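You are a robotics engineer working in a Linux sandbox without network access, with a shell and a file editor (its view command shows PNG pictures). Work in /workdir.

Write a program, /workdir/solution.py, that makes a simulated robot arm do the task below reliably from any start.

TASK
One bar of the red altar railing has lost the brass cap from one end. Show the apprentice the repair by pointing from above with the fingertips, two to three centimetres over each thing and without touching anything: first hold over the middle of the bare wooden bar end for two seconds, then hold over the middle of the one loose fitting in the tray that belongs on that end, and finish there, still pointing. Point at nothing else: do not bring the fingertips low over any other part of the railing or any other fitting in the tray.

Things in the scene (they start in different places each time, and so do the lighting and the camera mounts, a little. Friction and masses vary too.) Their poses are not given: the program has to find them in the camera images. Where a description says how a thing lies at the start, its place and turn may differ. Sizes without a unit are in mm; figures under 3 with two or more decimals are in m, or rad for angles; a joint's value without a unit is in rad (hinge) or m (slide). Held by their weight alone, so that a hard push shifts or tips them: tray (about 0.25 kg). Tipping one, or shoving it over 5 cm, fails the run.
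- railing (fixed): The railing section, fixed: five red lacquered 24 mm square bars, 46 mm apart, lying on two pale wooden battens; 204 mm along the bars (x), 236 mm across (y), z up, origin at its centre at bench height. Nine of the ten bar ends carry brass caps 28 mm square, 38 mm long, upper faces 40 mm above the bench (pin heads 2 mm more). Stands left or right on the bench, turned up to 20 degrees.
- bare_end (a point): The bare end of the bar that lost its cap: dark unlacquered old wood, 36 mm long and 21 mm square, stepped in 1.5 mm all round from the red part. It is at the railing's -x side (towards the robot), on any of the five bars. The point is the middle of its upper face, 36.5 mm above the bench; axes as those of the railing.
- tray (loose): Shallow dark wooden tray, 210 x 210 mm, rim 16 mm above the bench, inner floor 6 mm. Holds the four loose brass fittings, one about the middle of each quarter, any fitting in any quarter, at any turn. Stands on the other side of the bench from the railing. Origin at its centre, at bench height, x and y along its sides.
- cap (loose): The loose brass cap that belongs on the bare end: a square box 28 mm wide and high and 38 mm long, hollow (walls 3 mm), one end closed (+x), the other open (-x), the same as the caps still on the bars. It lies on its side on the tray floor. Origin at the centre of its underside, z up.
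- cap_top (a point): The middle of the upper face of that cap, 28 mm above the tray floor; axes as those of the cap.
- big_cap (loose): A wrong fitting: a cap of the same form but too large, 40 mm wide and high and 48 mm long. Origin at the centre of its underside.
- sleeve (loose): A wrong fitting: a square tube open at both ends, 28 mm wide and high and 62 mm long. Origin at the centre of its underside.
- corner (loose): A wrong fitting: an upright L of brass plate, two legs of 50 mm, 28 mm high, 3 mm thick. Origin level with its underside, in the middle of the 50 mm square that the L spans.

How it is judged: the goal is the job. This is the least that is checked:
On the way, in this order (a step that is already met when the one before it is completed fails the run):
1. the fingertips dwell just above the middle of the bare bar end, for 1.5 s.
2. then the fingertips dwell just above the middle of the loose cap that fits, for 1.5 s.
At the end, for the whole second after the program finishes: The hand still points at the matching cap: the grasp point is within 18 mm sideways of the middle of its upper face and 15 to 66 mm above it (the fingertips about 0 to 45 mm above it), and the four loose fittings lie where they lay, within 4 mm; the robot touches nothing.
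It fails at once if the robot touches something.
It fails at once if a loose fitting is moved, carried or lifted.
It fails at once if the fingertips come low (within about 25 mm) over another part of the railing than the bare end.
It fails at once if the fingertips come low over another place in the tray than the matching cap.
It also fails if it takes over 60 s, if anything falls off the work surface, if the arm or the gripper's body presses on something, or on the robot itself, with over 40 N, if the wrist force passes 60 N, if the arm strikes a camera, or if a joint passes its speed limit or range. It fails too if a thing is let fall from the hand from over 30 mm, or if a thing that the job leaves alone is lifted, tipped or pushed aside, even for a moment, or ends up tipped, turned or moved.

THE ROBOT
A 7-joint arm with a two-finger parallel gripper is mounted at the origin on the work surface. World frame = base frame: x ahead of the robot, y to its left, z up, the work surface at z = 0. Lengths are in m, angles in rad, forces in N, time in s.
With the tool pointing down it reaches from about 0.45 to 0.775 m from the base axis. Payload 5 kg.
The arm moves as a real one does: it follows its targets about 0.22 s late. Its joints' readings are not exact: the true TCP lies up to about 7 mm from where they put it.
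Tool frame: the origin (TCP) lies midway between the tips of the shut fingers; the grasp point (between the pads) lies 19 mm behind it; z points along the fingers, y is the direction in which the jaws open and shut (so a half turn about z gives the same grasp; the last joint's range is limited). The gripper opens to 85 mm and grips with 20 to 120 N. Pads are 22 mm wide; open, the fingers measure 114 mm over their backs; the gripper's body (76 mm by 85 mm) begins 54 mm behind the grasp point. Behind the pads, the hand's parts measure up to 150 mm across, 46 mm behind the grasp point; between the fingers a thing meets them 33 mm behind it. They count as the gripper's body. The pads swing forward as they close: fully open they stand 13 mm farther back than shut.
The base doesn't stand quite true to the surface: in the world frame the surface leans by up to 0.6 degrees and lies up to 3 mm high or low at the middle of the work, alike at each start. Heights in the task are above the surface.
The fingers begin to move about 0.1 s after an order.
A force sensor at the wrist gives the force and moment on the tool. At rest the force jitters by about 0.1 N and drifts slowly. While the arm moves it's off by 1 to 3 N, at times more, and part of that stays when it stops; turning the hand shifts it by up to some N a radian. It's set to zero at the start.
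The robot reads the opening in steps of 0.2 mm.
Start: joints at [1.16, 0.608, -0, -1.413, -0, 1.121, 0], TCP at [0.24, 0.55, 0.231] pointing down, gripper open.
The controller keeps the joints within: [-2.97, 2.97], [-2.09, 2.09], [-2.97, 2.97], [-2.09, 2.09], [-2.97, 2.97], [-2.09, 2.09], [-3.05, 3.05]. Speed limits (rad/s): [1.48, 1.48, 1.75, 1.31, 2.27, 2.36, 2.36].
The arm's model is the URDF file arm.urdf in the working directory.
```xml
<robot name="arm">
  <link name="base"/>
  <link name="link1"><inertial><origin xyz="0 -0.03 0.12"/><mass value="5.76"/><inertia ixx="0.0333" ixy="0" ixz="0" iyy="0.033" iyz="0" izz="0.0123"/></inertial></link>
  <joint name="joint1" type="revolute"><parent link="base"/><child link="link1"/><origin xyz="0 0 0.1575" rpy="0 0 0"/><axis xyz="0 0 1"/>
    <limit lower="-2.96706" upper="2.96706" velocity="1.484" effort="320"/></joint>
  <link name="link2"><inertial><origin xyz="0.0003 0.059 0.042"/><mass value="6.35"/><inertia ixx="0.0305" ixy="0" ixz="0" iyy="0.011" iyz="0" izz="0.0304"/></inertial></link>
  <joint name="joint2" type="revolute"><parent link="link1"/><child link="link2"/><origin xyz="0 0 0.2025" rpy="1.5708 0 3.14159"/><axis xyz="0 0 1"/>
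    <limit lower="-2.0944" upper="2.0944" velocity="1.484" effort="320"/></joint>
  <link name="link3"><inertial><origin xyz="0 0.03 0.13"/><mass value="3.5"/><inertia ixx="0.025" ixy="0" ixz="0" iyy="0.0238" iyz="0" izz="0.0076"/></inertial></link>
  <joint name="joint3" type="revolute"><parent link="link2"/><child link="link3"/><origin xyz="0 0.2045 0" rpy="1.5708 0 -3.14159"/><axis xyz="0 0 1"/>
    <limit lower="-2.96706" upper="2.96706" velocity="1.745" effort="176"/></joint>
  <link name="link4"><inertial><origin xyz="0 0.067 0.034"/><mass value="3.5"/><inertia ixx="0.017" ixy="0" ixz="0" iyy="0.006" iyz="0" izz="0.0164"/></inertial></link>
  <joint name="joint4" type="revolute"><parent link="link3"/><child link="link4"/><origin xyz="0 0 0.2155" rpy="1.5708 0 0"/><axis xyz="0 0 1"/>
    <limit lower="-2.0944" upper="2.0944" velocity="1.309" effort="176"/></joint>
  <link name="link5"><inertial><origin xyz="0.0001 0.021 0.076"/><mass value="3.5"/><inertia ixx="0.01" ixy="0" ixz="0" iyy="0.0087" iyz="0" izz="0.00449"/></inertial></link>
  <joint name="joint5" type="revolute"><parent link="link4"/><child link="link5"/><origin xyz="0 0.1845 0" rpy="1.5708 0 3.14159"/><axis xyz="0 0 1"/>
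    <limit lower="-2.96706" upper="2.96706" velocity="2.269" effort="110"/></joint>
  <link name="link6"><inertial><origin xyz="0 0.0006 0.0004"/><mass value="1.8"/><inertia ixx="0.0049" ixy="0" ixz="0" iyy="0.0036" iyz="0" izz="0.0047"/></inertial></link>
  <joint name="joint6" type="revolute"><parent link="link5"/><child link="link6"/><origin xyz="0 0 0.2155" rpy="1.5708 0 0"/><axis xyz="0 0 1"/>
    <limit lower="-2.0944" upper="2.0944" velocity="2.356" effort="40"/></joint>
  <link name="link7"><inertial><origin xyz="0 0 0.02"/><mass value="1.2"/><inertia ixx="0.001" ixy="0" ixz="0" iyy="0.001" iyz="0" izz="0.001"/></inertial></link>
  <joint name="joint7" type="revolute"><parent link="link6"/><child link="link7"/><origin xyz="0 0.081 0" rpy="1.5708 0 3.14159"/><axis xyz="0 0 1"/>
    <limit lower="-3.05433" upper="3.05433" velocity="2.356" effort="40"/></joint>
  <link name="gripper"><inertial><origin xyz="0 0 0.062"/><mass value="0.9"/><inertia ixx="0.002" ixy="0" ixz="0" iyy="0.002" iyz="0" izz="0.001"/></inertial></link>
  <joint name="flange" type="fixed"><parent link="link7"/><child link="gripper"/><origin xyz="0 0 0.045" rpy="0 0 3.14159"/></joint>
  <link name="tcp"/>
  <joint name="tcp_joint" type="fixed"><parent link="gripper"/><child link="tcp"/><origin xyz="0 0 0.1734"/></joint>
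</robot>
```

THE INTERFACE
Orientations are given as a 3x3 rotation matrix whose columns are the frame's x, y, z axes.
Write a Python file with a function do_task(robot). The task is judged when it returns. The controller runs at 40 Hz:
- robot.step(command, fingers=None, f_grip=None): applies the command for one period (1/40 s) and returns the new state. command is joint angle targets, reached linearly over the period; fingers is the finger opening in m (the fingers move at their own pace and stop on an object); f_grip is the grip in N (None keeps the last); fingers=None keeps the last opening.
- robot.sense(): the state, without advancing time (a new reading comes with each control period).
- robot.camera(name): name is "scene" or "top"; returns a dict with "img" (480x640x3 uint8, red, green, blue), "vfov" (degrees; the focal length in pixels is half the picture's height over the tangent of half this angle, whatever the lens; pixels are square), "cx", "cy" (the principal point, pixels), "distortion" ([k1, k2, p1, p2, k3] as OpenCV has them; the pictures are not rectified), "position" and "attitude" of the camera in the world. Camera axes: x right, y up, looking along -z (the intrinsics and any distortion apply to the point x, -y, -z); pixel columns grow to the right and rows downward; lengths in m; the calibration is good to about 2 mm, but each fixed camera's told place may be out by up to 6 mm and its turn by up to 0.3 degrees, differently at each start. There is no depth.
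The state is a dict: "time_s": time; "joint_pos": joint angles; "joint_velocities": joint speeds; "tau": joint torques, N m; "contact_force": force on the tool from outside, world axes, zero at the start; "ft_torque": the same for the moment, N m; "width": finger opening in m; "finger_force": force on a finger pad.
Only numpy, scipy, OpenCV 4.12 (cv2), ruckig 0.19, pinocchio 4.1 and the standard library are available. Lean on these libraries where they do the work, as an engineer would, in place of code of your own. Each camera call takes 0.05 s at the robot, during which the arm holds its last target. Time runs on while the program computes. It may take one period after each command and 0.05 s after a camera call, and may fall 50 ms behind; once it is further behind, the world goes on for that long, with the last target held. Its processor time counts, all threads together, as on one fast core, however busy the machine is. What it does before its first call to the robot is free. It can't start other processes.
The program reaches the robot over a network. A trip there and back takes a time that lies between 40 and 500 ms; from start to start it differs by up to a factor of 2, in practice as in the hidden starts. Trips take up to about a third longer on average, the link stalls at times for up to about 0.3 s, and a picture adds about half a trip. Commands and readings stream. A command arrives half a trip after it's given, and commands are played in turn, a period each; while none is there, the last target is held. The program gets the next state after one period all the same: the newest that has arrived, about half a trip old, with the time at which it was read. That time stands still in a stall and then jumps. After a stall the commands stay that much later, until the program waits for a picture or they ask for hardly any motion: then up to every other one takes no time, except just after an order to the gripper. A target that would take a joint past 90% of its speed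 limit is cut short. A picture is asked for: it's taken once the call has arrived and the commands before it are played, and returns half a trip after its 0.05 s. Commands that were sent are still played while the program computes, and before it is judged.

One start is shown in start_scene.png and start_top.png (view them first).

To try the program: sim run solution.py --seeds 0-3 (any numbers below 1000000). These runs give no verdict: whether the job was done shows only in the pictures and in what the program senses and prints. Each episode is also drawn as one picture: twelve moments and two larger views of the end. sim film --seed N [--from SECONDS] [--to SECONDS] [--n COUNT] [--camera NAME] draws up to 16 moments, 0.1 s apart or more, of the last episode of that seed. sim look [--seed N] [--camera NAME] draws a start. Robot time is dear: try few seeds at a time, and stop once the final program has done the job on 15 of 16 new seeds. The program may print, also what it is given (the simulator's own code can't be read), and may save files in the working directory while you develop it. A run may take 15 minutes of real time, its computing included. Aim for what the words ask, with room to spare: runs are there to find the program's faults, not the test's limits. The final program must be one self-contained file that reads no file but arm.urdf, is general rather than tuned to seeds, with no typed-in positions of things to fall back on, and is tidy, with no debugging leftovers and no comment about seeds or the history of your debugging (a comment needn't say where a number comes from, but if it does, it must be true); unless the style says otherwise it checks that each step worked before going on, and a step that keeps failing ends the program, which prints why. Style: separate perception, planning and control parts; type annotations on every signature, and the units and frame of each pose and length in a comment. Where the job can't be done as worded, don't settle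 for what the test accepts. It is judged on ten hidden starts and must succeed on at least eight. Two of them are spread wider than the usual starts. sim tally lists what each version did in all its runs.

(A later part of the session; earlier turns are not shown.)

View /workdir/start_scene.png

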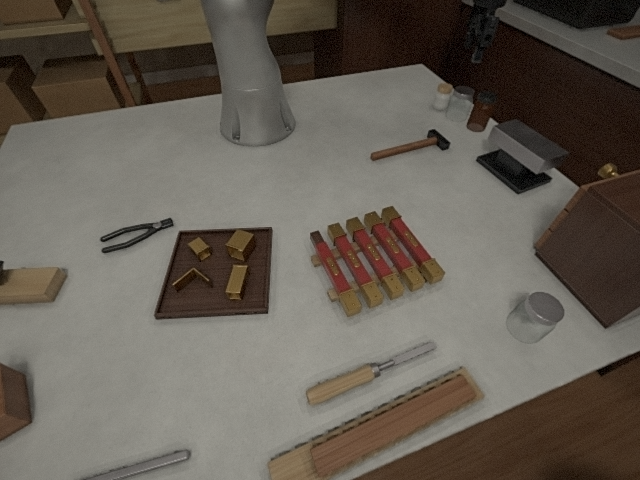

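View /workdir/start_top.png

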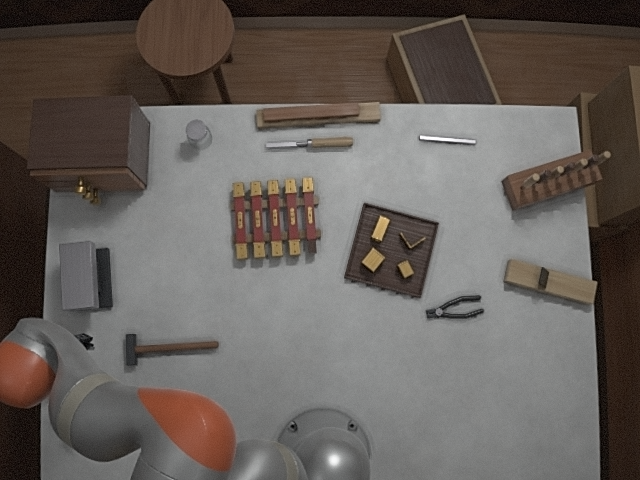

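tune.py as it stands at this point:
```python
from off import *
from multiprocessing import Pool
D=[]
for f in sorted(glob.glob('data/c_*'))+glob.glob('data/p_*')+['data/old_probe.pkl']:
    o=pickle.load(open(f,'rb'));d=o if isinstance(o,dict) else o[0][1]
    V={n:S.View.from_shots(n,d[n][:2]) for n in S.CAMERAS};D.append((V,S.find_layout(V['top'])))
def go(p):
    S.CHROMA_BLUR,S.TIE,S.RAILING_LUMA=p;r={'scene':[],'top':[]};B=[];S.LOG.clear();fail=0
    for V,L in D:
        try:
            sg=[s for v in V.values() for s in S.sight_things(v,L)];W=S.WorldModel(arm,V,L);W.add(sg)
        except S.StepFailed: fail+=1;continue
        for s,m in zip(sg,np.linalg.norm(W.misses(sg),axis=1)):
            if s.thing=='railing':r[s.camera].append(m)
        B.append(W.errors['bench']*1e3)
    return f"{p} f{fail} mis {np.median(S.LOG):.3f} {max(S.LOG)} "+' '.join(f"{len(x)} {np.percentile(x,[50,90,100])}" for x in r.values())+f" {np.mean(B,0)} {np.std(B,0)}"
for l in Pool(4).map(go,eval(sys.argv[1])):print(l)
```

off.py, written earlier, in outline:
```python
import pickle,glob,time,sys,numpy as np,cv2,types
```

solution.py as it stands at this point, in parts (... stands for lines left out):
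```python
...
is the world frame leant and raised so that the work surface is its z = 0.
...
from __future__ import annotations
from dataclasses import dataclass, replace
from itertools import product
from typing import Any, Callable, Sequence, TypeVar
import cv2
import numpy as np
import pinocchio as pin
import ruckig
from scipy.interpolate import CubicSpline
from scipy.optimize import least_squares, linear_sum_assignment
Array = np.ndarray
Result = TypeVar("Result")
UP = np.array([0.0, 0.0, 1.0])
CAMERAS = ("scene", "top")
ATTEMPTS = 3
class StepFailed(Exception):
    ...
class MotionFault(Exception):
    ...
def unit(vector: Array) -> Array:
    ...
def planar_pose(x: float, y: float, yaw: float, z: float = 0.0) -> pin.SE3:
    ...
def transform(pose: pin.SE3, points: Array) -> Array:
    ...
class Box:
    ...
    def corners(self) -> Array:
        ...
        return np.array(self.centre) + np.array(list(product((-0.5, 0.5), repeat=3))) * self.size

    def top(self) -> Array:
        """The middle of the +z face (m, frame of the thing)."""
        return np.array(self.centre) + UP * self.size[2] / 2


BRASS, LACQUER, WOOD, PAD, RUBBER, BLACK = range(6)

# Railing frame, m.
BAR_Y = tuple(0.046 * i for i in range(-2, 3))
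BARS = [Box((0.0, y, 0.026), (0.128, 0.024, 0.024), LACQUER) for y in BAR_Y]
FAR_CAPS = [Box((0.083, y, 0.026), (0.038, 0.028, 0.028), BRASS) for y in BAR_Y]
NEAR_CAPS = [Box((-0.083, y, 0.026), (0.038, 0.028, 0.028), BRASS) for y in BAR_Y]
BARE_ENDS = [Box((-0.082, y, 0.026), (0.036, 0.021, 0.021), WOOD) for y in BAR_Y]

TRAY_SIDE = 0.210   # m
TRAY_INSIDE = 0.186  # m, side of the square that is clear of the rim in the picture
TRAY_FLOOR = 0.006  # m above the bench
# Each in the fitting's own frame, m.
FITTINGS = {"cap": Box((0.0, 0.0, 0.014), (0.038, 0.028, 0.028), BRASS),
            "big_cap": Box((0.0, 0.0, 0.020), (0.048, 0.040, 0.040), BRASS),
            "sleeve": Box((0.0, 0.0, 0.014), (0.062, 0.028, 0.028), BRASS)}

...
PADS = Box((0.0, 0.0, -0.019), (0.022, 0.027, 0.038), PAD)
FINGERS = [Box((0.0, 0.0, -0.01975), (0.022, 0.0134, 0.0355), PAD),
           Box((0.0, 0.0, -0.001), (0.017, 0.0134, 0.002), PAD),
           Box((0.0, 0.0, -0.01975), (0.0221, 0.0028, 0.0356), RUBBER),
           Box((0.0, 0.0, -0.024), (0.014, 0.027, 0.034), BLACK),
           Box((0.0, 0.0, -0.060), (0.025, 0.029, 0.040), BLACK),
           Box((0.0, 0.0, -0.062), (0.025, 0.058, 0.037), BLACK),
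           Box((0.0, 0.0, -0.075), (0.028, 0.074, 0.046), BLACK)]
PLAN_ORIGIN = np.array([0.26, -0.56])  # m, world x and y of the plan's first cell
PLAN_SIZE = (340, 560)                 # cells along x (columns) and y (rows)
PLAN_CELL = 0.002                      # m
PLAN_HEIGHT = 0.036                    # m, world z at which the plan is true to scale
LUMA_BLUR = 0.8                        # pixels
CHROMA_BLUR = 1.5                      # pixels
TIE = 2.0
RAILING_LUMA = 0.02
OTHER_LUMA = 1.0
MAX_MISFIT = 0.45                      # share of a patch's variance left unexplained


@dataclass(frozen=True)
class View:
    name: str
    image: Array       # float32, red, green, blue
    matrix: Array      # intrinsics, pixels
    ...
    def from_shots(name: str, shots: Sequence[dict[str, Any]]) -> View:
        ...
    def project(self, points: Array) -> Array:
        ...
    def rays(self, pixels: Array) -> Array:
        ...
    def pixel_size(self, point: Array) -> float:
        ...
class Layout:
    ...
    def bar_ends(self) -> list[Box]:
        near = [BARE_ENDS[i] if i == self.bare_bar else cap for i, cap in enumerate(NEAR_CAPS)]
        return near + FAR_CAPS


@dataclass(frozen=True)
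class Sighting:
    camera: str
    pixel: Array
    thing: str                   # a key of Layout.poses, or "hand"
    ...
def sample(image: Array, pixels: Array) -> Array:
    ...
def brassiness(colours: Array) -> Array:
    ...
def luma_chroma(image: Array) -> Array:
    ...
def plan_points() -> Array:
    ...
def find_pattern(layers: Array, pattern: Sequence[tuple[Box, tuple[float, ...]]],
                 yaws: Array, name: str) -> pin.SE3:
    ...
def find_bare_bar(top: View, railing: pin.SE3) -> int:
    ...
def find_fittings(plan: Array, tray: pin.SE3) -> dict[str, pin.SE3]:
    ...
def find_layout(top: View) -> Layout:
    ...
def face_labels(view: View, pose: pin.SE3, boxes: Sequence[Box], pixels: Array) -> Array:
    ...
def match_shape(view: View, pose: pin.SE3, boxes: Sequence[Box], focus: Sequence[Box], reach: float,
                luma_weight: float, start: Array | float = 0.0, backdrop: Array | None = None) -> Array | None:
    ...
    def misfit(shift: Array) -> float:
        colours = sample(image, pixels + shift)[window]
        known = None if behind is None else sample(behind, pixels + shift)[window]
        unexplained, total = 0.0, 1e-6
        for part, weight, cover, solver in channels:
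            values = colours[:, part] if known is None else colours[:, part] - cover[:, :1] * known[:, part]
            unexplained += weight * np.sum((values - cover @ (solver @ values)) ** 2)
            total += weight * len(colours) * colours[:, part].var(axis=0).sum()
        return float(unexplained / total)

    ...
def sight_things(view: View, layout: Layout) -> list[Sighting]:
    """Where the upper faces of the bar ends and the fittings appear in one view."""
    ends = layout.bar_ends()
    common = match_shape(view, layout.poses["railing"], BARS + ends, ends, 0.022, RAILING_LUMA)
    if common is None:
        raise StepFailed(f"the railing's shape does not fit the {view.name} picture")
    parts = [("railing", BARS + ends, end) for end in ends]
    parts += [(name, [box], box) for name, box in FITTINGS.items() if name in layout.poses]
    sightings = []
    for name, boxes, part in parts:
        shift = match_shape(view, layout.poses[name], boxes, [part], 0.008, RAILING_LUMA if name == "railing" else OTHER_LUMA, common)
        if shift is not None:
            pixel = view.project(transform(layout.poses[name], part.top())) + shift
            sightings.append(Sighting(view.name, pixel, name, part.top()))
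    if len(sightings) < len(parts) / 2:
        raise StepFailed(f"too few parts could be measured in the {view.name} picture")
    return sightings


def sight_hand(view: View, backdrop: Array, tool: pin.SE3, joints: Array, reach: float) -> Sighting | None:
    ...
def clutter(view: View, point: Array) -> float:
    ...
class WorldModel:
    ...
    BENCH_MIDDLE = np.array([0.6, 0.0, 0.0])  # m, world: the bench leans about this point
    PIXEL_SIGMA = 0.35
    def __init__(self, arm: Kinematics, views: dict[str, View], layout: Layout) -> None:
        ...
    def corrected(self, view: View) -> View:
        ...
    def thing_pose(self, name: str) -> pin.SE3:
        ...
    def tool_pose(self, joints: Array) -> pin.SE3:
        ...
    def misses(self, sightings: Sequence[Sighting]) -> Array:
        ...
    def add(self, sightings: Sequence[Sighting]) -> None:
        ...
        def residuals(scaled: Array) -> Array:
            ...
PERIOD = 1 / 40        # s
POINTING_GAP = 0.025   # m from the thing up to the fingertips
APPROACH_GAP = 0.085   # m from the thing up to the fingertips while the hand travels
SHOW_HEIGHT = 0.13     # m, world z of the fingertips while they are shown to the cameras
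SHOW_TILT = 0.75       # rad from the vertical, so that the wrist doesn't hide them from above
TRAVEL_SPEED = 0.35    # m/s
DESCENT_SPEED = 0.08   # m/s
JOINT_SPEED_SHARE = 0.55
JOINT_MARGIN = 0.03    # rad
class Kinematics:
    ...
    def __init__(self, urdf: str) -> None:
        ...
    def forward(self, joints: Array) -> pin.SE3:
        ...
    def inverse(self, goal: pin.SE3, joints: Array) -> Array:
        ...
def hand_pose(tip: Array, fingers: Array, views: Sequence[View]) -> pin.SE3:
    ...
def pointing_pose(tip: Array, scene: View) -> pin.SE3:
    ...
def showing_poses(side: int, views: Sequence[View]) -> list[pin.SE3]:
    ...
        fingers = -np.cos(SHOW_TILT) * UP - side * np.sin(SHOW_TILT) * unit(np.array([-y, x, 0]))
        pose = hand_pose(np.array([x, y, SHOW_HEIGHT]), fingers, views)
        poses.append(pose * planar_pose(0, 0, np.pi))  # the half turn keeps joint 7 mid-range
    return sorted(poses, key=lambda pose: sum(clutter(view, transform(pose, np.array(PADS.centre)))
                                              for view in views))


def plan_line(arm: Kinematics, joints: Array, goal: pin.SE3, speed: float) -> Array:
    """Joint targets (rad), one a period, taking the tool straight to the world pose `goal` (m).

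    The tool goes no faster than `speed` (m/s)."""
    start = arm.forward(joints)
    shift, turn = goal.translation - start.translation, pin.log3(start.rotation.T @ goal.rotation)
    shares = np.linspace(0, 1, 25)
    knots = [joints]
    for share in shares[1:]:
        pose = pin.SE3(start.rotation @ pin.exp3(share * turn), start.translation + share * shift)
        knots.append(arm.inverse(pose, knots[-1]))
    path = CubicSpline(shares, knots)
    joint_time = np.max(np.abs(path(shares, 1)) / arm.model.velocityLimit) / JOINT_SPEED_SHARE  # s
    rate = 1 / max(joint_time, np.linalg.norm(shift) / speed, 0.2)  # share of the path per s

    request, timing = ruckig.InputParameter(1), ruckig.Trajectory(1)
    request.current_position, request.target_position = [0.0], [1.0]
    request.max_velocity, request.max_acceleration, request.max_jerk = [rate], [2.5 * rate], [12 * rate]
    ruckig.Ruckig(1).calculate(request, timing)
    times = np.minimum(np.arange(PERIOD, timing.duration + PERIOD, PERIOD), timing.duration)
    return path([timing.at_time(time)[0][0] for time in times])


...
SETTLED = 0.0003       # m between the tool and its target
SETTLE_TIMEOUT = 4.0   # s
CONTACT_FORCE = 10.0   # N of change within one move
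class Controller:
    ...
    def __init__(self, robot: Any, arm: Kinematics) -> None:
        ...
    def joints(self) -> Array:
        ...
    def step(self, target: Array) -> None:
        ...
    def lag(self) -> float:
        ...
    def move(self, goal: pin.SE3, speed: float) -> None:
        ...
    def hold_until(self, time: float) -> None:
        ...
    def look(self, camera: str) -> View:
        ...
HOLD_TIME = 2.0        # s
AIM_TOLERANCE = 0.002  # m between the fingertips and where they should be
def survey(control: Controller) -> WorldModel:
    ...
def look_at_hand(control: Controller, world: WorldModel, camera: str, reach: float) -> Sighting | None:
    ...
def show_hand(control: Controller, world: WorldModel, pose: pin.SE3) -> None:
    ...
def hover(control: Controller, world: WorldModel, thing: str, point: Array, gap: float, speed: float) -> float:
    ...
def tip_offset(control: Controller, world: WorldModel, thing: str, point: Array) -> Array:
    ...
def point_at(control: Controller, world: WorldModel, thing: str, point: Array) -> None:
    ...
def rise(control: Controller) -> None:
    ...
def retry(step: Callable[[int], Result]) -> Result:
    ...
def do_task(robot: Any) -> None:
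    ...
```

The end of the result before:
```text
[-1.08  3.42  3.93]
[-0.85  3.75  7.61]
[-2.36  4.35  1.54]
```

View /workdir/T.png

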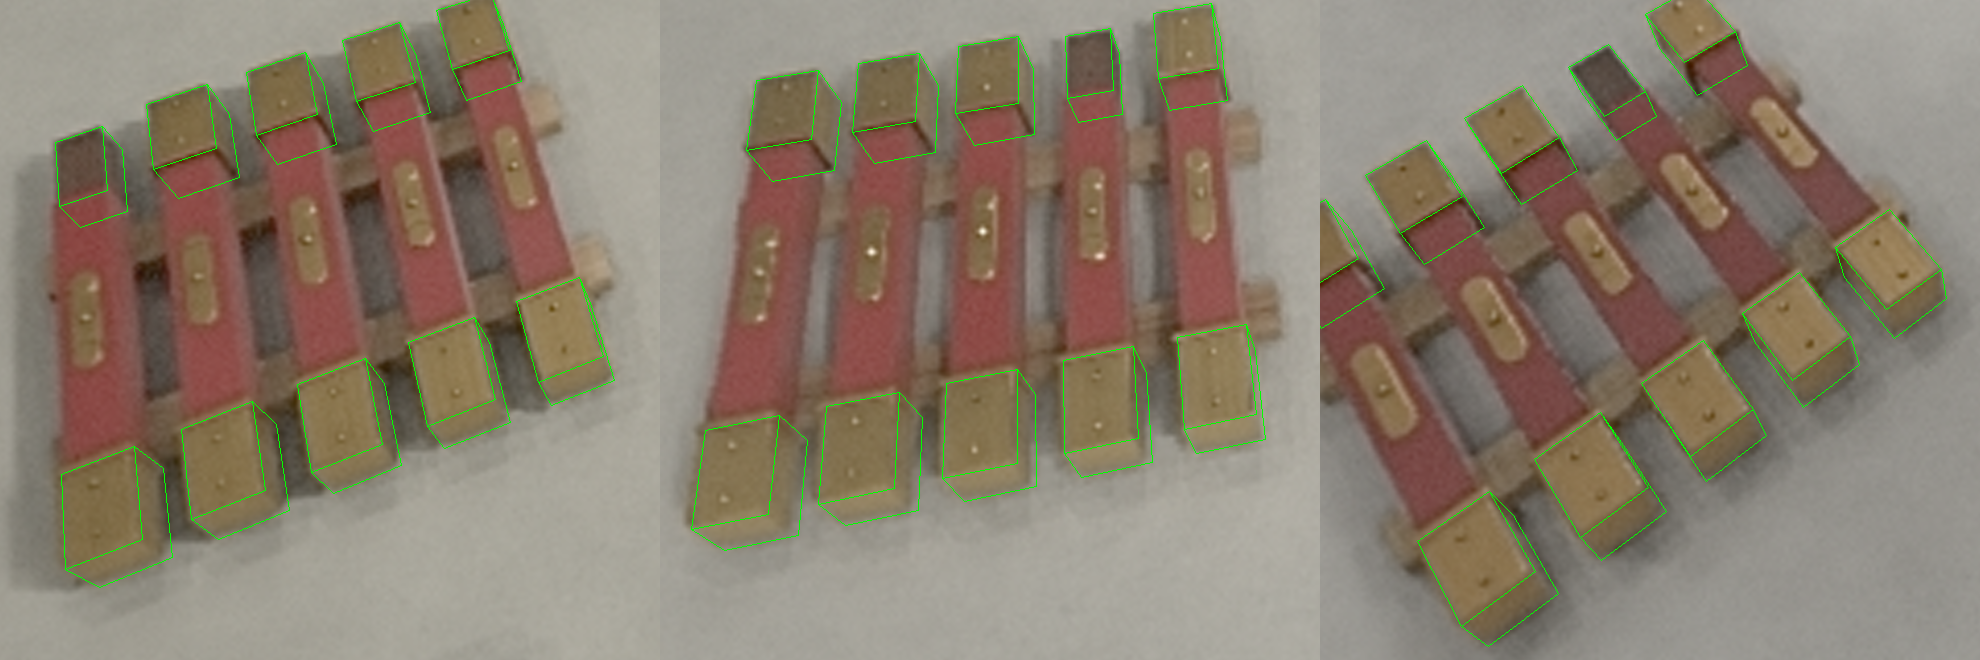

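```bash
cd /workdir; python3 - <<'E'
s=open('solution.py').read()
def R(a,b):
    global s
    assert a in s,a
    s=s.replace(a,b)
R("BRASS, LACQUER, WOOD, PAD, RUBBER, BLACK = range(6)","BRASS, LACQUER, WOOD, PALE_WOOD, PAD, RUBBER, BLACK = range(7)")
R("\nTRAY_SIDE =","BATTENS = [Box((x, 0.0, 0.007), (0.018, 0.236, 0.014), PALE_WOOD) for x in (-0.045, 0.045)]\n\nTRAY_SIDE =")
R("        return near + FAR_CAPS\n",'''        return near + FAR_CAPS

    def railing(self) -> list[Box]:
        """All of the railing, with the raised collar round the mouth of each cap."""
        collars = [Box((0.065 * np.sign(end.centre[0]), *end.centre[1:]), (0.003, 0.030, 0.030), BRASS)
                   for end in self.bar_ends() if end.material == BRASS]  # m, railing frame
        return BATTENS + BARS + self.bar_ends() + collars
''')
R("    ends = layout.bar_ends()\n","    ends, railing = layout.bar_ends(), layout.railing()\n")
R("BARS + ends","railing")
open('solution.py','w').write(s)
E
OMP_NUM_THREADS=1 python3 tune.py "[(1.5,t,w) for t in (1,10) for w in (.001,.005,.02,.05)]"
```

```text
(1.5, 1, 0.001) f0 mis 0.020 0.48 80 [0.22 0.41 0.54] 80 [0.24 0.4  0.66] [-0.45  1.63 -5.13] [0.69 2.01 1.46]
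(1.5, 1, 0.005) f0 mis 0.030 0.48 80 [0.23 0.42 4.44] 80 [0.28 0.48 0.78] [-0.67  1.64 -4.61] [0.74 2.09 1.32]
(1.5, 1, 0.02) f0 mis 0.060 0.48 80 [0.24 0.52 5.62] 80 [0.4  0.86 1.55] [-1.09  1.34 -3.73] [0.8  2.43 1.89]
(1.5, 1, 0.05) f0 mis 0.100 0.48 80 [0.27 0.64 6.08] 80 [0.58 1.21 2.77] [-1.4   1.45 -3.59] [0.84 2.74 3.94]
(1.5, 10, 0.001) f0 mis 0.030 0.48 80 [0.21 0.38 0.61] 80 [0.31 0.53 0.72] [-0.53  1.37 -2.44] [0.72 2.06 1.9 ]
(1.5, 10, 0.005) f0 mis 0.040 0.48 80 [0.22 0.4  0.55] 80 [0.32 0.55 0.79] [-0.71  1.25 -2.39] [0.76 2.23 1.38]
(1.5, 10, 0.02) f0 mis 0.070 0.48 80 [0.24 0.52 5.57] 80 [0.37 0.83 1.27] [-0.99  0.94 -1.81] [0.77 2.49 1.68]
(1.5, 10, 0.05) f0 mis 0.120 0.48 80 [0.27 0.61 6.03] 80 [0.49 1.08 2.47] [-1.3   0.79 -1.95] [0.83 2.87 3.29]
```

```bash
cd /workdir; python3 - <<'E'
s=open('solution.py').read()
s=s.replace("TIE = 2.0\nRAILING_LUMA = 0.02\nOTHER_LUMA = 1.0\n","""COLOUR_TIE = 5.0                       # pixels' worth of pull between faces of one material
RAILING_LUMA = 0.002                   # the railing stands among its shadows: go by hue
OTHER_LUMA = 1.0
""").replace("= TIE *","= COLOUR_TIE *")
open('solution.py','w').write(s)
E
OMP_NUM_THREADS=1 python3 off.py | cut -c1-200 | grep -v ^data
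cat > mk.sh <<'E'
cp solution.py rec.py; cat >> rec.py <<'F'

import pickle
_do,_pt,_sh,_sv=do_task,point_at,sight_hand,survey
REC={'hand':[],'pt':[]}
def sight_hand(view,backdrop,tool,joints,reach):
    s=_sh(view,backdrop,tool,joints,reach)
    REC['hand'].append((view.name,view.image.astype('uint8'),joints))
    REC.setdefault('log',[]).append(None if s is None else (s.pixel-view.project(transform(tool,s.point))).round(1).tolist());return s
def point_at(c,w,thing,p):
    REC['w']=w;_pt(c,w,thing,p);REC['pt'].append(len(REC['hand'])-1)
    print(' t',round(c.state['time_s'],1),transform(w.thing_pose(thing),p).round(3),'tcp err',(1e3*(w.tool_pose(c.joints).translation-c.arm.forward(c.joints).translation)).round(1))
def survey(c):
    REC['w']=_sv(c);return REC['w']
def do_task(robot):
    _do(robot);w=REC.pop('w');print(' innov',REC['log']);m=np.linalg.norm(w.misses(w.sightings),axis=1)
    print(' bench',(1e3*w.errors['bench']).round(1),'n',len(m),'max',m.max().round(2),'cap',[round(float(x),2) for x,s in zip(m,w.sightings) if s.thing=='cap'],'J',(1e3*w.errors['joints']).round(1))
    REC['views']={n:(v.image.astype('uint8'),v.matrix,v.distortion,w.corrected(v).pose.homogeneous,v.pose.homogeneous) for n,v in w.views.items()}
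    REC['things']={n:w.thing_pose(n).homogeneous for n in w.layout.poses};REC['bar']=w.layout.bare_bar
    REC['tools']=[w.tool_pose(h[2]).homogeneous for h in REC['hand']]
    f='data/r_%d.pkl'%int(w.views['top'].pose.translation[0]*1e6);print(' ',f);pickle.dump(REC,open(f,'wb'))
F
E
sh mk.sh; sim run rec.py --seeds 0-3
```

```text
  res [0.39 0.22 0.17 0.31 0.22 0.31 0.2  0.16 0.13 0.2  0.14 0.   0.07 0.43 0.48 0.43 0.18 0.4  0.37 0.33 0.3  0.42 0.24 0.15 0.01 0.1 ] bench [-1.64  3.46 -5.86]
  res [0.1  0.24 0.23 0.22 0.05 0.23 0.1  0.03 0.16 0.19 0.15 0.03 0.05 0.15 0.34 0.32 0.29 0.42 0.08 0.25 0.25 0.26 0.25 0.18 0.04 0.06] bench [-0.69  4.12 -4.79]
  res [0.31 0.31 0.17 0.3  0.19 0.25 0.38 0.28 0.46 0.47 0.07 0.1  0.08 0.22 0.44 0.47 0.58 0.15 0.46 0.54 0.42 0.32 0.16 0.09 0.13 0.07] bench [-0.51 -0.01 -3.73]
  res [0.26 0.14 0.2  0.32 0.17 0.28 0.35 0.09 0.28 0.16 0.09 0.22 0.19 0.47 0.62 0.58 0.66 0.26 0.46 0.43 0.43 0.73 0.21 0.11 0.3  0.19] bench [-1.83  3.5  -4.71]
  res [0.39 0.46 0.27 0.22 0.08 0.08 0.28 0.17 0.28 0.13 0.2  0.07 0.21 0.31 0.04 0.26 0.22 0.22 0.21 0.27 0.22 0.24 0.29 0.22 0.08 0.26] bench [ 0.43  0.68 -2.2 ]
  res [0.07 0.28 0.07 0.05 0.18 0.32 0.03 0.12 0.17 0.34 0.17 0.02 0.1  0.07 0.37 0.3  0.37 0.1  0.27 0.35 0.3  0.19 0.12 0.2  0.03 0.15] bench [-0.73 -1.49 -2.79]
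  res [0.16 0.25 0.2  0.17 0.29 0.41 0.27 0.08 0.05 0.28 0.2  0.19 0.26 0.26 0.18 0.31 0.17 0.16 0.16 0.16 0.3  0.36 0.22 0.   0.23] bench [-0.08  2.31 -1.52]
6 [0.08, 0.08] [0.7 0.5] [0.02 0.03] [-0.3  -0.38  0.16]
8 [0.02, 0.06] [-1.06  0.38  1.   -2.3 ] [-0.05 -0.06 -0.05 -0.24] [-1.98  0.32 -2.02]
5 [0.09] [ 0.06 -0.14] [ 0.03 -0.08] [-1.77 -0.88 -2.  ]
7 [0.1] [ 0.06 -0.2 ] [ 0.04 -0.15] [-1.92 -0.65 -1.99]
9 [0.09] [ 0.   -0.06] [ 0.   -0.05] [-1.97 -0.46 -2.02]
1 [0.07] [-0.24 -0.83] [-0.06 -0.29] [-0.76 -1.85 -2.83]
2 [0.15] [-1.36 -2.2 ] [-0.12 -0.22] [-0.75  0.16 -5.48]
3 [0.08] [ 0.3  -0.24] [ 0.15 -0.12] [-0.78 -0.04 -5.53]
4 [0.24] [ 0.76 -0.94] [ 0.52 -0.7 ] [-0.82 -0.35 -5.66]
{'joints': array([-0.05,  6.81, -0.47, -1.78, -1.86, -0.96, -0.  ]), 'hand': array([-0.16,  0.07, -0.15]), 'bench': array([ 0.05,  2.66, -5.27]), 'scene': array([-1.03,  2.05, -3.12, -5.02,  1.14, -1.
  res [0.51 0.4  0.47 0.15 0.15 0.47 0.11 0.14 0.28 0.41 0.1  0.13 0.09 0.48 0.34 0.16 0.1  0.3  0.22 0.18 0.26 0.4  0.25 0.14 0.2  0.15] bench [ 0.27 -0.53 -2.74]
4 [0.03, 0.05] [ 1.    0.2  -0.14 -1.14] [ 0.14 -0.06  0.16 -0.03] [-1.04 -0.33 -0.81]
7 [0.06, 0.11] [-1.2  -0.06  0.36 -1.  ] [-0.31 -0.17 -0.23 -0.31] [-2.46  0.42 -1.82]
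2 [0.02, 0.05] [ 0.2  -0.06  0.   -0.76] [-0.01 -0.08  0.02 -0.29] [-1.52 -1.29 -1.58]
6 [0.05, 0.08] [ 0.64  0.   -0.56 -0.24] [ 0.32  0.03 -0.33 -0.1 ] [-2.43  0.16 -2.23]
1 [0.09] [ 0.38 -0.14] [ 0.2  -0.09] [-1.55 -0.99 -2.26]
3 [0.21] [0.24 0.36] [0.18 0.29] [-2.08 -0.72 -2.1 ]
5 [0.1] [ 0.07 -0.06] [ 0.06 -0.05] [-2.19 -0.14 -2.12]
8 [0.04] [0.18 0.24] [0.12 0.17] [-2.14  0.36 -2.04]
9 [0.2] [-0.14  0.8 ] [-0.09  0.41] [-1.84  0.03 -2.29]
10 [0.18] [-0.36 -1.14] [-0.27 -0.81] [-1.84 -0.99 -2.68]
{'joints': array([ 1.16,  1.95, -1.2 , -2.94, -2.77, -0.83, -0.  ]), 'hand': array([-0.27,  0.04, -0.37]), 'bench': array([ 1.17,  0.91, -1.99]), 'scene': array([-0.46,  2.93, -2.06,  1.05, -0.55,  0.
seed 0: ran (8.53 s, 1.97 s of it while the program computed)
  peaks (forces smoothed over 0.04 s; joint_speed as a share of its limit): {'wrist_N': 1.38, 'joint_speed': 0.31}
  printed:
    Trying again: the arm can't reach [ 0.455 -0.005  0.13 ].
    Trying again: the arm can't reach [ 0.447 -0.     0.13 ].
    Stopped: the arm can't reach [0.44  0.019 0.13 ].
     innov [[-0.8, -0.1], [0.1, 1.1]]
     bench [ 1.1  0.3 -2.3] n 28 max 0.46 cap [0.16, 0.18] J [-0.   1.1  0.3 -0.9  0.4 -0.1 -0. ]
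      data/r_273990.pkl
seed 1: ran (7.81 s, 2.26 s of it while the program computed)
  peaks (forces smoothed over 0.04 s; joint_speed as a share of its limit): {'wrist_N': 1.36, 'joint_speed': 0.31}
  printed:
    Trying again: the arm can't reach [0.44  0.049 0.13 ].
    Trying again: the arm can't reach [0.445 0.04  0.13 ].
    Stopped: the arm can't reach [0.455 0.045 0.13 ].
     innov [[0.4, -0.2], [-1.4, 2.1]]
     bench [-0.2  2.9 -6.3] n 28 max 0.52 cap [0.1, 0.11] J [ 1.   1.9  1.6 -1.2  1.1 -0.6  0. ]
      data/r_256333.pkl
seed 2: ran (8.12 s, 2.23 s of it while the program computed)
  peaks (forces smoothed over 0.04 s; joint_speed as a share of its limit): {'wrist_N': 1.37, 'joint_speed': 0.31}
  printed:
    Trying again: the arm can't reach [ 0.44 -0.    0.13].
    Trying again: the arm can't reach [0.45 0.02 0.13].
    Stopped: the arm can't reach [0.45  0.015 0.13 ].
     innov [[0.8, -0.1], [-0.9, 1.3]]
     bench [-0.8  3.8 -4.9] n 28 max 0.71 cap [0.1, 0.13] J [ 0.6  1.1  1.  -0.6  0.6 -0.4 -0. ]
      data/r_267723.pkl
seed 3: ran (8.21 s, 2.13 s of it while the program computed)
  peaks (forces smoothed over 0.04 s; joint_speed as a share of its limit): {'wrist_N': 1.39, 'joint_speed': 0.3}
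  printed:
    Trying again: the arm can't reach [ 0.444 -0.011  0.13 ].
    Trying again: the arm can't reach [ 0.444 -0.015  0.13 ].
    Stopped: the arm can't reach [ 0.45  -0.015  0.13 ].
     innov [[-0.8, -0.6], [0.1, 1.9]]
     bench [-0.1 -1.4 -3.3] n 28 max 0.38 cap [0.15, 0.18] J [-0.   1.1  0.3 -1.5  0.6  0.2  0. ]
      data/r_280746.pkl
seed 0 drawn, picture: /workdir/pics/film_12_0.png
seed 1 drawn, picture: /workdir/pics/film_12_1.png
seed 2 drawn, picture: /workdir/pics/film_12_2.png
seed 3 drawn, picture: /workdir/pics/film_12_3.png
4 run
```

```bash
cd /workdir; python3 - <<'E'
s=open('solution.py').read()
def R(a,b):
    global s
    assert a in s,a
    s=s.replace(a,b)
R('''def plan_line(''','''def pose_to_coordinates(pose: pin.SE3) -> Array:
    """A world tool pose as position (m), tilt from straight down (rotation vector, rad) and yaw (rad)."""
    tilt = pin.Quaternion.FromTwoVectors(-UP, pose.rotation[:, 2].copy()).matrix()
    x_axis = tilt.T @ pose.rotation[:, 0]
    return np.concatenate([pose.translation, pin.log3(tilt), [np.arctan2(x_axis[1], x_axis[0])]])


def coordinates_to_pose(coordinates: Array) -> pin.SE3:
    """The inverse of `pose_to_coordinates`: a world tool pose (m)."""
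    return pin.SE3(pin.exp3(coordinates[3:6]) @ pin.exp3(coordinates[6] * UP) * [1, -1, -1], coordinates[:3])


def plan_line(''')
R('''    start = arm.forward(joints)
    shift, turn = goal.translation - start.translation, pin.log3(start.rotation.T @ goal.rotation)
''','''    start = pose_to_coordinates(arm.forward(joints))
    change = pose_to_coordinates(goal) - start
''')
R('''        pose = pin.SE3(start.rotation @ pin.exp3(share * turn), start.translation + share * shift)
        knots.append(arm.inverse(pose, knots[-1]))''','''        knots.append(arm.inverse(coordinates_to_pose(start + share * change), knots[-1]))''')
R("np.linalg.norm(shift) / speed","np.linalg.norm(change[:3]) / speed")
R('''        known = None if behind is None else sample(behind, pixels + shift)[window]
''','''        known = np.zeros_like(colours) if behind is None else sample(behind, pixels + shift)[window]
''')
R("colours[:, part] if known is None else colours","colours")
R("colours[:, part].var(axis=0)","(colours - known)[:, part].var(axis=0)")
open('solution.py','w').write(s)
E
cat > ws.py <<'E'
from off import *
o=pickle.load(open('data/c_273990.pkl','rb'));V=[S.View.from_shots(n,o[n]) for n in S.CAMERAS]
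A,B=S.showing_poses(1,V),S.showing_poses(-1,V);r=np.random.default_rng(0);mx=0;T=[];Q=[]
for i in range(400):
    q=np.array([1.16,.608,0,-1.413,0,1.121,0]);a=np.array([r.uniform(.4,.66),r.uniform(-.42,.42),.0365]);b=np.array([r.uniform(.42,.76),r.uniform(-.38,.38),.034]);t=0
    for k,g in enumerate([A[r.integers(len(A))],B[r.integers(len(B))]]+[S.pointing_pose(p+h*S.UP,V[0]) for p,h in((a,.085),(a,.025),(a,.085),(b,.085),(b,.025))]):
        try:P=S.plan_line(arm,q,g,.35)
        except S.StepFailed as e:print(k,e,a,b,q);break
        mx=max(mx,(abs(np.diff(P,axis=0))*40/arm.model.velocityLimit).max());q=P[-1];t+=len(P)/40;Q.append(abs(P).max(0))
    T.append(t)
print(mx,np.mean(T),max(T),np.max(Q,0))
E
python3 ws.py
```

```text
1 the arm can't reach [0.46 0.08 0.13] [ 0.61 -0.42  0.04] [ 0.71 -0.35  0.03] [ 0.79  0.73  0.   -1.78 -0.77  1.12 -0.79]
1 the arm can't reach [0.47 0.02 0.13] [ 0.58 -0.09  0.04] [0.47 0.17 0.03] [ 0.72  0.87  0.   -1.48 -0.76  1.21 -0.84]
1 the arm can't reach [0.44 0.1  0.13] [ 0.55 -0.15  0.04] [ 0.62 -0.12  0.03] [ 0.79  0.73  0.   -1.78 -0.77  1.12 -0.79]
1 the arm can't reach [ 0.48 -0.01  0.13] [ 0.6  -0.22  0.04] [ 0.72 -0.34  0.03] [ 0.63  0.84  0.   -1.54 -0.76  1.19 -0.88]
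1 the arm can't reach [0.47 0.07 0.13] [ 0.44 -0.04  0.04] [ 0.69 -0.2   0.03] [ 0.79  0.73  0.   -1.78 -0.77  1.12 -0.79]
1 the arm can't reach [ 0.49 -0.    0.13] [ 0.51 -0.25  0.04] [0.45 0.06 0.03] [ 0.66  0.8   0.   -1.64 -0.76  1.16 -0.86]
1 the arm can't reach [0.46 0.09 0.13] [ 0.52 -0.22  0.04] [0.69 0.32 0.03] [ 0.8   0.79  0.   -1.66 -0.76  1.16 -0.79]
1 the arm can't reach [0.46 0.05 0.13] [0.53 0.36 0.04] [0.44 0.26 0.03] [ 0.74  0.72  0.   -1.81 -0.77  1.12 -0.81]
1 the arm can't reach [0.44 0.1  0.13] [ 0.49 -0.06  0.04] [0.75 0.05 0.03] [ 0.79  0.73  0.   -1.78 -0.77  1.12 -0.79]
1 the arm can't reach [0.45 0.09 0.13] [0.46 0.33 0.04] [ 0.5  -0.29  0.03] [ 0.79  0.73  0.   -1.78 -0.77  1.12 -0.79]
1 the arm can't reach [ 0.48 -0.04  0.13] [ 0.4  -0.11  0.04] [0.45 0.12 0.03] [ 0.58  0.83  0.   -1.57 -0.76  1.18 -0.9 ]
1 the arm can't reach [0.44 0.06 0.13] [ 0.56 -0.    0.04] [0.48 0.13 0.03] [ 0.69  0.71  0.   -1.83 -0.77  1.11 -0.84]
1 the arm can't reach [0.47 0.01 0.13] [ 0.61 -0.15  0.04] [ 0.69 -0.21  0.03] [ 0.65  0.75  0.   -1.75 -0.77  1.13 -0.86]
1 the arm can't reach [0.46 0.06 0.13] [ 0.44 -0.09  0.04] [ 0.68 -0.05  0.03] [ 0.74  0.72  0.   -1.81 -0.77  1.12 -0.81]
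1 the arm can't reach [0.49 0.01 0.13] [ 0.49 -0.27  0.04] [ 0.65 -0.1   0.03] [ 0.68  0.85  0.   -1.52 -0.76  1.2  -0.86]
1 the arm can't reach [0.47 0.06 0.13] [0.63 0.24 0.04] [ 0.61 -0.21  0.03] [ 0.71  0.81  0.   -1.61 -0.76  1.17 -0.84]
1 the arm can't reach [0.46 0.1  0.13] [0.4  0.18 0.04] [0.66 0.11 0.03] [ 0.84  0.75  0.   -1.74 -0.77  1.13 -0.77]
1 the arm can't reach [0.48 0.07 0.13] [0.4  0.07 0.04] [0.48 0.36 0.03] [ 0.8   0.79  0.   -1.66 -0.76  1.16 -0.79]
1 the arm can't reach [0.46 0.07 0.13] [0.45 0.21 0.04] [ 0.45 -0.06  0.03] [ 0.75  0.77  0.   -1.69 -0.77  1.15 -0.81]
1 the arm can't reach [0.48 0.06 0.13] [0.45 0.37 0.04] [ 0.45 -0.38  0.03] [ 0.76  0.83  0.   -1.57 -0.76  1.18 -0.82]
1 the arm can't reach [0.45 0.02 0.13] [0.62 0.23 0.04] [0.72 0.1  0.03] [ 0.63  0.7   0.   -1.85 -0.77  1.1  -0.86]
1 the arm can't reach [ 0.46 -0.03  0.13] [0.6  0.27 0.04] [ 0.56 -0.16  0.03] [ 0.53  0.73  0.   -1.78 -0.77  1.12 -0.91]
1 the arm can't reach [0.46 0.06 0.13] [ 0.49 -0.17  0.04] [0.61 0.09 0.03] [ 0.74  0.72  0.   -1.81 -0.77  1.12 -0.81]
1 the arm can't reach [0.45 0.07 0.13] [0.48 0.06 0.04] [ 0.47 -0.37  0.03] [ 0.74  0.72  0.   -1.81 -0.77  1.12 -0.81]
1 the arm can't reach [0.44 0.11 0.13] [0.66 0.23 0.04] [ 0.7  -0.18  0.03] [ 0.79  0.73  0.   -1.78 -0.77  1.12 -0.79]
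1 the arm can't reach [0.48 0.05 0.13] [0.56 0.33 0.04] [ 0.48 -0.27  0.03] [ 0.75  0.77  0.   -1.69 -0.77  1.15 -0.81]
1 the arm can't reach [0.46 0.03 0.13] [ 0.5  -0.02  0.04] [ 0.49 -0.11  0.03] [ 0.65  0.75  0.   -1.75 -0.77  1.13 -0.86]
1 the arm can't reach [0.46 0.03 0.13] [0.47 0.36 0.04] [ 0.56 -0.09  0.03] [ 0.69  0.71  0.   -1.83 -0.77  1.11 -0.84]
1 the arm can't reach [0.44 0.11 0.13] [0.61 0.07 0.04] [ 0.46 -0.32  0.03] [ 0.84  0.75  0.   -1.74 -0.77  1.13 -0.77]
1 the arm can't reach [ 0.48 -0.04  0.13] [0.53 0.18 0.04] [0.53 0.3  0.03] [ 0.58  0.83  0.   -1.57 -0.76  1.18 -0.9 ]
1 the arm can't reach [0.47 0.07 0.13] [ 0.5  -0.1   0.04] [ 0.5  -0.16  0.03] [ 0.8   0.79  0.   -1.66 -0.76  1.16 -0.79]
1 the arm can't reach [0.48 0.06 0.13] [0.41 0.14 0.04] [0.49 0.06 0.03] [ 0.79  0.73  0.   -1.78 -0.77  1.12 -0.79]
1 the arm can't reach [0.46 0.01 0.13] [0.42 0.2  0.04] [0.71 0.3  0.03] [ 0.59  0.74  0.   -1.77 -0.77  1.13 -0.89]
1 the arm can't reach [0.46 0.1  0.13] [0.59 0.35 0.04] [0.74 0.23 0.03] [ 0.84  0.75  0.   -1.74 -0.77  1.13 -0.77]
1 the arm can't reach [0.44 0.12 0.13] [0.43 0.1  0.04] [ 0.51 -0.09  0.03] [ 0.84  0.75  0.   -1.74 -0.77  1.13 -0.77]
1 the arm can't reach [0.46 0.05 0.13] [0.6  0.3  0.04] [0.47 0.01 0.03] [ 0.7   0.76  0.   -1.72 -0.77  1.14 -0.84]
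1 the arm can't reach [0.49 0.02 0.13] [0.66 0.27 0.04] [0.46 0.26 0.03] [ 0.68  0.85  0.   -1.52 -0.76  1.2  -0.86]
1 the arm can't reach [0.46 0.   0.13] [ 0.49 -0.41  0.04] [ 0.74 -0.2   0.03] [ 0.59  0.74  0.   -1.77 -0.77  1.13 -0.89]
1 the arm can't reach [ 0.45 -0.04  0.13] [0.5  0.37 0.04] [ 0.54 -0.05  0.03] [ 0.5   0.69  0.   -1.87 -0.77  1.1  -0.92]
1 the arm can't reach [0.47 0.04 0.13] [ 0.45 -0.03  0.04] [ 0.76 -0.37  0.03] [ 0.7   0.76  0.   -1.72 -0.77  1.14 -0.84]
1 the arm can't reach [ 0.47 -0.06  0.13] [0.4  0.11 0.04] [0.52 0.1  0.03] [ 0.5   0.77  0.   -1.69 -0.77  1.15 -0.93]
1 the arm can't reach [0.47 0.07 0.13] [0.62 0.22 0.04] [ 0.5  -0.36  0.03] [ 0.79  0.73  0.   -1.78 -0.77  1.12 -0.79]
1 the arm can't reach [0.44 0.03 0.13] [0.51 0.33 0.04] [0.71 0.03 0.03] [ 0.63  0.7   0.   -1.85 -0.77  1.1  -0.86]
1 the arm can't reach [0.47 0.02 0.13] [ 0.53 -0.35  0.04] [ 0.57 -0.16  0.03] [ 0.66  0.8   0.   -1.64 -0.76  1.16 -0.86]
1 the arm can't reach [ 0.49 -0.    0.13] [0.6  0.04 0.04] [ 0.48 -0.09  0.03] [ 0.66  0.8   0.   -1.64 -0.76  1.16 -0.86]
1 the arm can't reach [0.47 0.07 0.13] [ 0.55 -0.12  0.04] [0.58 0.08 0.03] [ 0.79  0.73  0.   -1.78 -0.77  1.12 -0.79]
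1 the arm can't reach [0.48 0.01 0.13] [ 0.49 -0.42  0.04] [0.58 0.08 0.03] [ 0.7   0.76  0.   -1.72 -0.77  1.14 -0.84]
1 the arm can't reach [0.47 0.06 0.13] [ 0.6  -0.32  0.04] [ 0.65 -0.07  0.03] [ 0.75  0.77  0.   -1.69 -0.77  1.15 -0.81]
1 the arm can't reach [ 0.46 -0.03  0.13] [0.59 0.03 0.04] [0.7  0.05 0.03] [ 0.57  0.69  0.   -1.86 -0.77  1.1  -0.89]
1 the arm can't reach [0.48 0.06 0.13] [ 0.61 -0.19  0.04] [0.45 0.14 0.03] [ 0.79  0.73  0.   -1.78 -0.77  1.12 -0.79]
2 the arm can't reach [0.44 0.1  0.12] [0.4  0.28 0.04] [ 0.59 -0.05  0.03] [-0.66  0.8   0.   -1.64  0.76  1.16  0.99]
1 the arm can't reach [0.46 0.1  0.13] [ 0.42 -0.39  0.04] [ 0.61 -0.24  0.03] [ 0.84  0.75  0.   -1.74 -0.77  1.13 -0.77]
1 the arm can't reach [0.44 0.05 0.13] [0.53 0.1  0.04] [0.72 0.   0.03] [ 0.69  0.71  0.   -1.83 -0.77  1.11 -0.84]
1 the arm can't reach [0.45 0.02 0.13] [ 0.47 -0.16  0.04] [0.61 0.22 0.03] [ 0.63  0.7   0.   -1.85 -0.77  1.1  -0.86]
1 the arm can't reach [0.45 0.02 0.13] [0.55 0.14 0.04] [ 0.57 -0.3   0.03] [ 0.63  0.7   0.   -1.85 -0.77  1.1  -0.86]
1 the arm can't reach [0.47 0.07 0.13] [ 0.53 -0.    0.04] [0.5  0.25 0.03] [ 0.8   0.79  0.   -1.66 -0.76  1.16 -0.79]
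1 the arm can't reach [0.47 0.09 0.13] [0.64 0.25 0.04] [0.55 0.27 0.03] [ 0.8   0.79  0.   -1.66 -0.76  1.16 -0.79]
1 the arm can't reach [0.47 0.09 0.13] [0.6  0.08 0.04] [ 0.6  -0.37  0.03] [ 0.84  0.75  0.   -1.74 -0.77  1.13 -0.77]
1 the arm can't reach [0.46 0.03 0.13] [ 0.4  -0.28  0.04] [0.6  0.08 0.03] [ 0.69  0.71  0.   -1.83 -0.77  1.11 -0.84]
1 the arm can't reach [0.44 0.08 0.13] [0.57 0.24 0.04] [ 0.52 -0.34  0.03] [ 0.74  0.72  0.   -1.81 -0.77  1.12 -0.81]
1 the arm can't reach [0.48 0.06 0.13] [ 0.46 -0.31  0.04] [ 0.69 -0.26  0.03] [ 0.76  0.83  0.   -1.57 -0.76  1.18 -0.82]
1 the arm can't reach [0.47 0.09 0.13] [0.62 0.04 0.04] [ 0.64 -0.1   0.03] [ 0.8   0.79  0.   -1.66 -0.76  1.16 -0.79]
1 the arm can't reach [0.46 0.1  0.13] [ 0.42 -0.03  0.04] [ 0.53 -0.38  0.03] [ 0.8   0.79  0.   -1.66 -0.76  1.16 -0.79]
1 the arm can't reach [0.46 0.03 0.13] [ 0.48 -0.03  0.04] [ 0.55 -0.2   0.03] [ 0.69  0.71  0.   -1.83 -0.77  1.11 -0.84]
1 the arm can't reach [0.44 0.01 0.13] [ 0.46 -0.39  0.04] [0.63 0.04 0.03] [ 0.57  0.69  0.   -1.86 -0.77  1.1  -0.89]
1 the arm can't reach [0.46 0.01 0.13] [ 0.54 -0.4   0.04] [ 0.49 -0.04  0.03] [ 0.59  0.74  0.   -1.77 -0.77  1.13 -0.89]
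1 the arm can't reach [0.47 0.01 0.13] [ 0.43 -0.03  0.04] [0.69 0.16 0.03] [ 0.65  0.75  0.   -1.75 -0.77  1.13 -0.86]
1 the arm can't reach [ 0.44 -0.06  0.13] [0.61 0.39 0.04] [0.43 0.24 0.03] [ 0.43  0.69  0.   -1.88 -0.77  1.1  -0.95]
1 the arm can't reach [0.46 0.08 0.13] [ 0.65 -0.05  0.04] [0.56 0.07 0.03] [ 0.79  0.73  0.   -1.78 -0.77  1.12 -0.79]
1 the arm can't reach [0.45 0.04 0.13] [0.62 0.3  0.04] [0.74 0.11 0.03] [ 0.69  0.71  0.   -1.83 -0.77  1.11 -0.84]
1 the arm can't reach [0.46 0.05 0.13] [ 0.55 -0.29  0.04] [0.76 0.17 0.03] [ 0.7   0.76  0.   -1.72 -0.77  1.14 -0.84]
1 the arm can't reach [ 0.46 -0.    0.13] [0.64 0.18 0.04] [0.53 0.33 0.03] [ 0.59  0.74  0.   -1.77 -0.77  1.13 -0.89]
1 the arm can't reach [0.46 0.08 0.13] [ 0.43 -0.42  0.04] [ 0.56 -0.05  0.03] [ 0.75  0.77  0.   -1.69 -0.77  1.15 -0.81]
1 the arm can't reach [0.45 0.04 0.13] [0.51 0.15 0.04] [ 0.52 -0.27  0.03] [ 0.69  0.71  0.   -1.83 -0.77  1.11 -0.84]
1 the arm can't reach [0.46 0.1  0.13] [0.52 0.05 0.04] [ 0.57 -0.34  0.03] [ 0.8   0.79  0.   -1.66 -0.76  1.16 -0.79]
1 the arm can't reach [0.45 0.02 0.13] [0.61 0.07 0.04] [0.49 0.36 0.03] [ 0.63  0.7   0.   -1.85 -0.77  1.1  -0.86]
1 the arm can't reach [ 0.47 -0.03  0.13] [0.59 0.16 0.04] [0.73 0.2  0.03] [ 0.56  0.78  0.   -1.68 -0.76  1.15 -0.91]
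1 the arm can't reach [0.47 0.01 0.13] [0.41 0.13 0.04] [ 0.42 -0.34  0.03] [ 0.69  0.71  0.   -1.83 -0.77  1.11 -0.84]
1 the arm can't reach [ 0.47 -0.03  0.13] [0.55 0.24 0.04] [ 0.44 -0.14  0.03] [ 0.56  0.78  0.   -1.68 -0.76  1.15 -0.91]
1 the arm can't reach [0.47 0.07 0.13] [0.63 0.12 0.04] [0.56 0.32 0.03] [ 0.79  0.73  0.   -1.78 -0.77  1.12 -0.79]
1 the arm can't reach [0.49 0.05 0.13] [ 0.65 -0.42  0.04] [0.45 0.14 0.03] [ 0.76  0.83  0.   -1.57 -0.76  1.18 -0.82]
1 the arm can't reach [0.46 0.05 0.13] [ 0.57 -0.24  0.04] [ 0.55 -0.13  0.03] [ 0.7   0.76  0.   -1.72 -0.77  1.14 -0.84]
1 the arm can't reach [0.48 0.07 0.13] [0.44 0.02 0.04] [ 0.75 -0.29  0.03] [ 0.76  0.83  0.   -1.57 -0.76  1.18 -0.82]
1 the arm can't reach [0.47 0.01 0.13] [0.6  0.01 0.04] [ 0.43 -0.21  0.03] [ 0.65  0.75  0.   -1.75 -0.77  1.13 -0.86]
1 the arm can't reach [0.44 0.07 0.13] [ 0.63 -0.03  0.04] [0.68 0.31 0.03] [ 0.74  0.72  0.   -1.81 -0.77  1.12 -0.81]
1 the arm can't reach [0.44 0.05 0.13] [ 0.48 -0.19  0.04] [ 0.58 -0.07  0.03] [ 0.69  0.71  0.   -1.83 -0.77  1.11 -0.84]
1 the arm can't reach [0.47 0.03 0.13] [0.62 0.27 0.04] [0.58 0.18 0.03] [ 0.7   0.76  0.   -1.72 -0.77  1.14 -0.84]
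1 the arm can't reach [0.44 0.06 0.13] [ 0.43 -0.27  0.04] [ 0.56 -0.19  0.03] [ 0.69  0.71  0.   -1.83 -0.77  1.11 -0.84]
1 the arm can't reach [ 0.48 -0.02  0.13] [ 0.56 -0.32  0.04] [0.49 0.31 0.03] [ 0.65  0.75  0.   -1.75 -0.77  1.13 -0.86]
1 the arm can't reach [0.46 0.1  0.13] [0.56 0.34 0.04] [ 0.54 -0.17  0.03] [ 0.84  0.75  0.   -1.74 -0.77  1.13 -0.77]
1 the arm can't reach [ 0.48 -0.06  0.13] [ 0.45 -0.35  0.04] [0.63 0.13 0.03] [ 0.58  0.83  0.   -1.57 -0.76  1.18 -0.9 ]
1 the arm can't reach [0.44 0.01 0.13] [0.55 0.22 0.04] [0.58 0.3  0.03] [ 0.57  0.69  0.   -1.86 -0.77  1.1  -0.89]
1 the arm can't reach [0.46 0.08 0.13] [ 0.53 -0.28  0.04] [0.5  0.09 0.03] [ 0.79  0.73  0.   -1.78 -0.77  1.12 -0.79]
1 the arm can't reach [0.49 0.01 0.13] [0.59 0.14 0.04] [ 0.71 -0.05  0.03] [ 0.68  0.85  0.   -1.52 -0.76  1.2  -0.86]
1 the arm can't reach [0.46 0.03 0.13] [ 0.63 -0.35  0.04] [ 0.75 -0.24  0.03] [ 0.65  0.75  0.   -1.75 -0.77  1.13 -0.86]
1 the arm can't reach [0.48 0.03 0.13] [ 0.61 -0.32  0.04] [0.55 0.11 0.03] [ 0.66  0.8   0.   -1.64 -0.76  1.16 -0.86]
1 the arm can't reach [0.48 0.05 0.13] [ 0.62 -0.17  0.04] [ 0.62 -0.11  0.03] [ 0.75  0.77  0.   -1.69 -0.77  1.15 -0.81]
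1 the arm can't reach [0.48 0.06 0.13] [0.64 0.06 0.04] [ 0.46 -0.18  0.03] [ 0.79  0.73  0.   -1.78 -0.77  1.12 -0.79]
1 the arm can't reach [0.49 0.05 0.13] [0.47 0.04 0.04] [ 0.69 -0.19  0.03] [ 0.76  0.83  0.   -1.57 -0.76  1.18 -0.82]
1 the arm can't reach [0.44 0.05 0.13] [ 0.64 -0.07  0.04] [ 0.46 -0.06  0.03] [ 0.69  0.71  0.   -1.83 -0.77  1.11 -0.84]
1 the arm can't reach [0.47 0.03 0.13] [0.64 0.29 0.04] [0.45 0.14 0.03] [ 0.7   0.76  0.   -1.72 -0.77  1.14 -0.84]
1 the arm can't reach [0.45 0.1  0.13] [ 0.61 -0.27  0.04] [0.48 0.35 0.03] [ 0.84  0.75  0.   -1.74 -0.77  1.13 -0.77]
1 the arm can't reach [ 0.47 -0.01  0.13] [0.54 0.38 0.04] [0.69 0.19 0.03] [ 0.59  0.74  0.   -1.77 -0.77  1.13 -0.89]
1 the arm can't reach [0.49 0.05 0.13] [ 0.48 -0.04  0.04] [ 0.52 -0.24  0.03] [ 0.76  0.83  0.   -1.57 -0.76  1.18 -0.82]
1 the arm can't reach [ 0.47 -0.    0.13] [ 0.43 -0.39  0.04] [ 0.7  -0.05  0.03] [ 0.61  0.79  0.   -1.66 -0.76  1.16 -0.88]
1 the arm can't reach [0.48 0.07 0.13] [ 0.48 -0.2   0.04] [ 0.52 -0.02  0.03] [ 0.76  0.83  0.   -1.57 -0.76  1.18 -0.82]
2 the arm can't reach [0.43 0.01 0.13] [0.41 0.41 0.04] [ 0.52 -0.03  0.03] [-0.69  0.71  0.   -1.83  0.77  1.11  0.96]
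1 the arm can't reach [0.48 0.01 0.13] [0.43 0.3  0.04] [0.66 0.19 0.03] [ 0.68  0.85  0.   -1.52 -0.76  1.2  -0.86]
2 the arm can't reach [0.43 0.05 0.13] [0.41 0.16 0.04] [0.75 0.12 0.03] [-0.57  0.69  0.   -1.86  0.77  1.1   1.02]
1 the arm can't reach [0.5  0.02 0.13] [0.56 0.13 0.04] [ 0.45 -0.18  0.03] [ 0.76  0.83  0.   -1.57 -0.76  1.18 -0.82]
1 the arm can't reach [ 0.46 -0.06  0.13] [0.41 0.39 0.04] [ 0.61 -0.32  0.03] [ 0.47  0.73  0.   -1.79 -0.77  1.12 -0.94]
0.5549409348924389 9.291374999999999 15.999999999999998 [1.16 1.28 0.   2.06 0.8  1.33 1.6 ]
```

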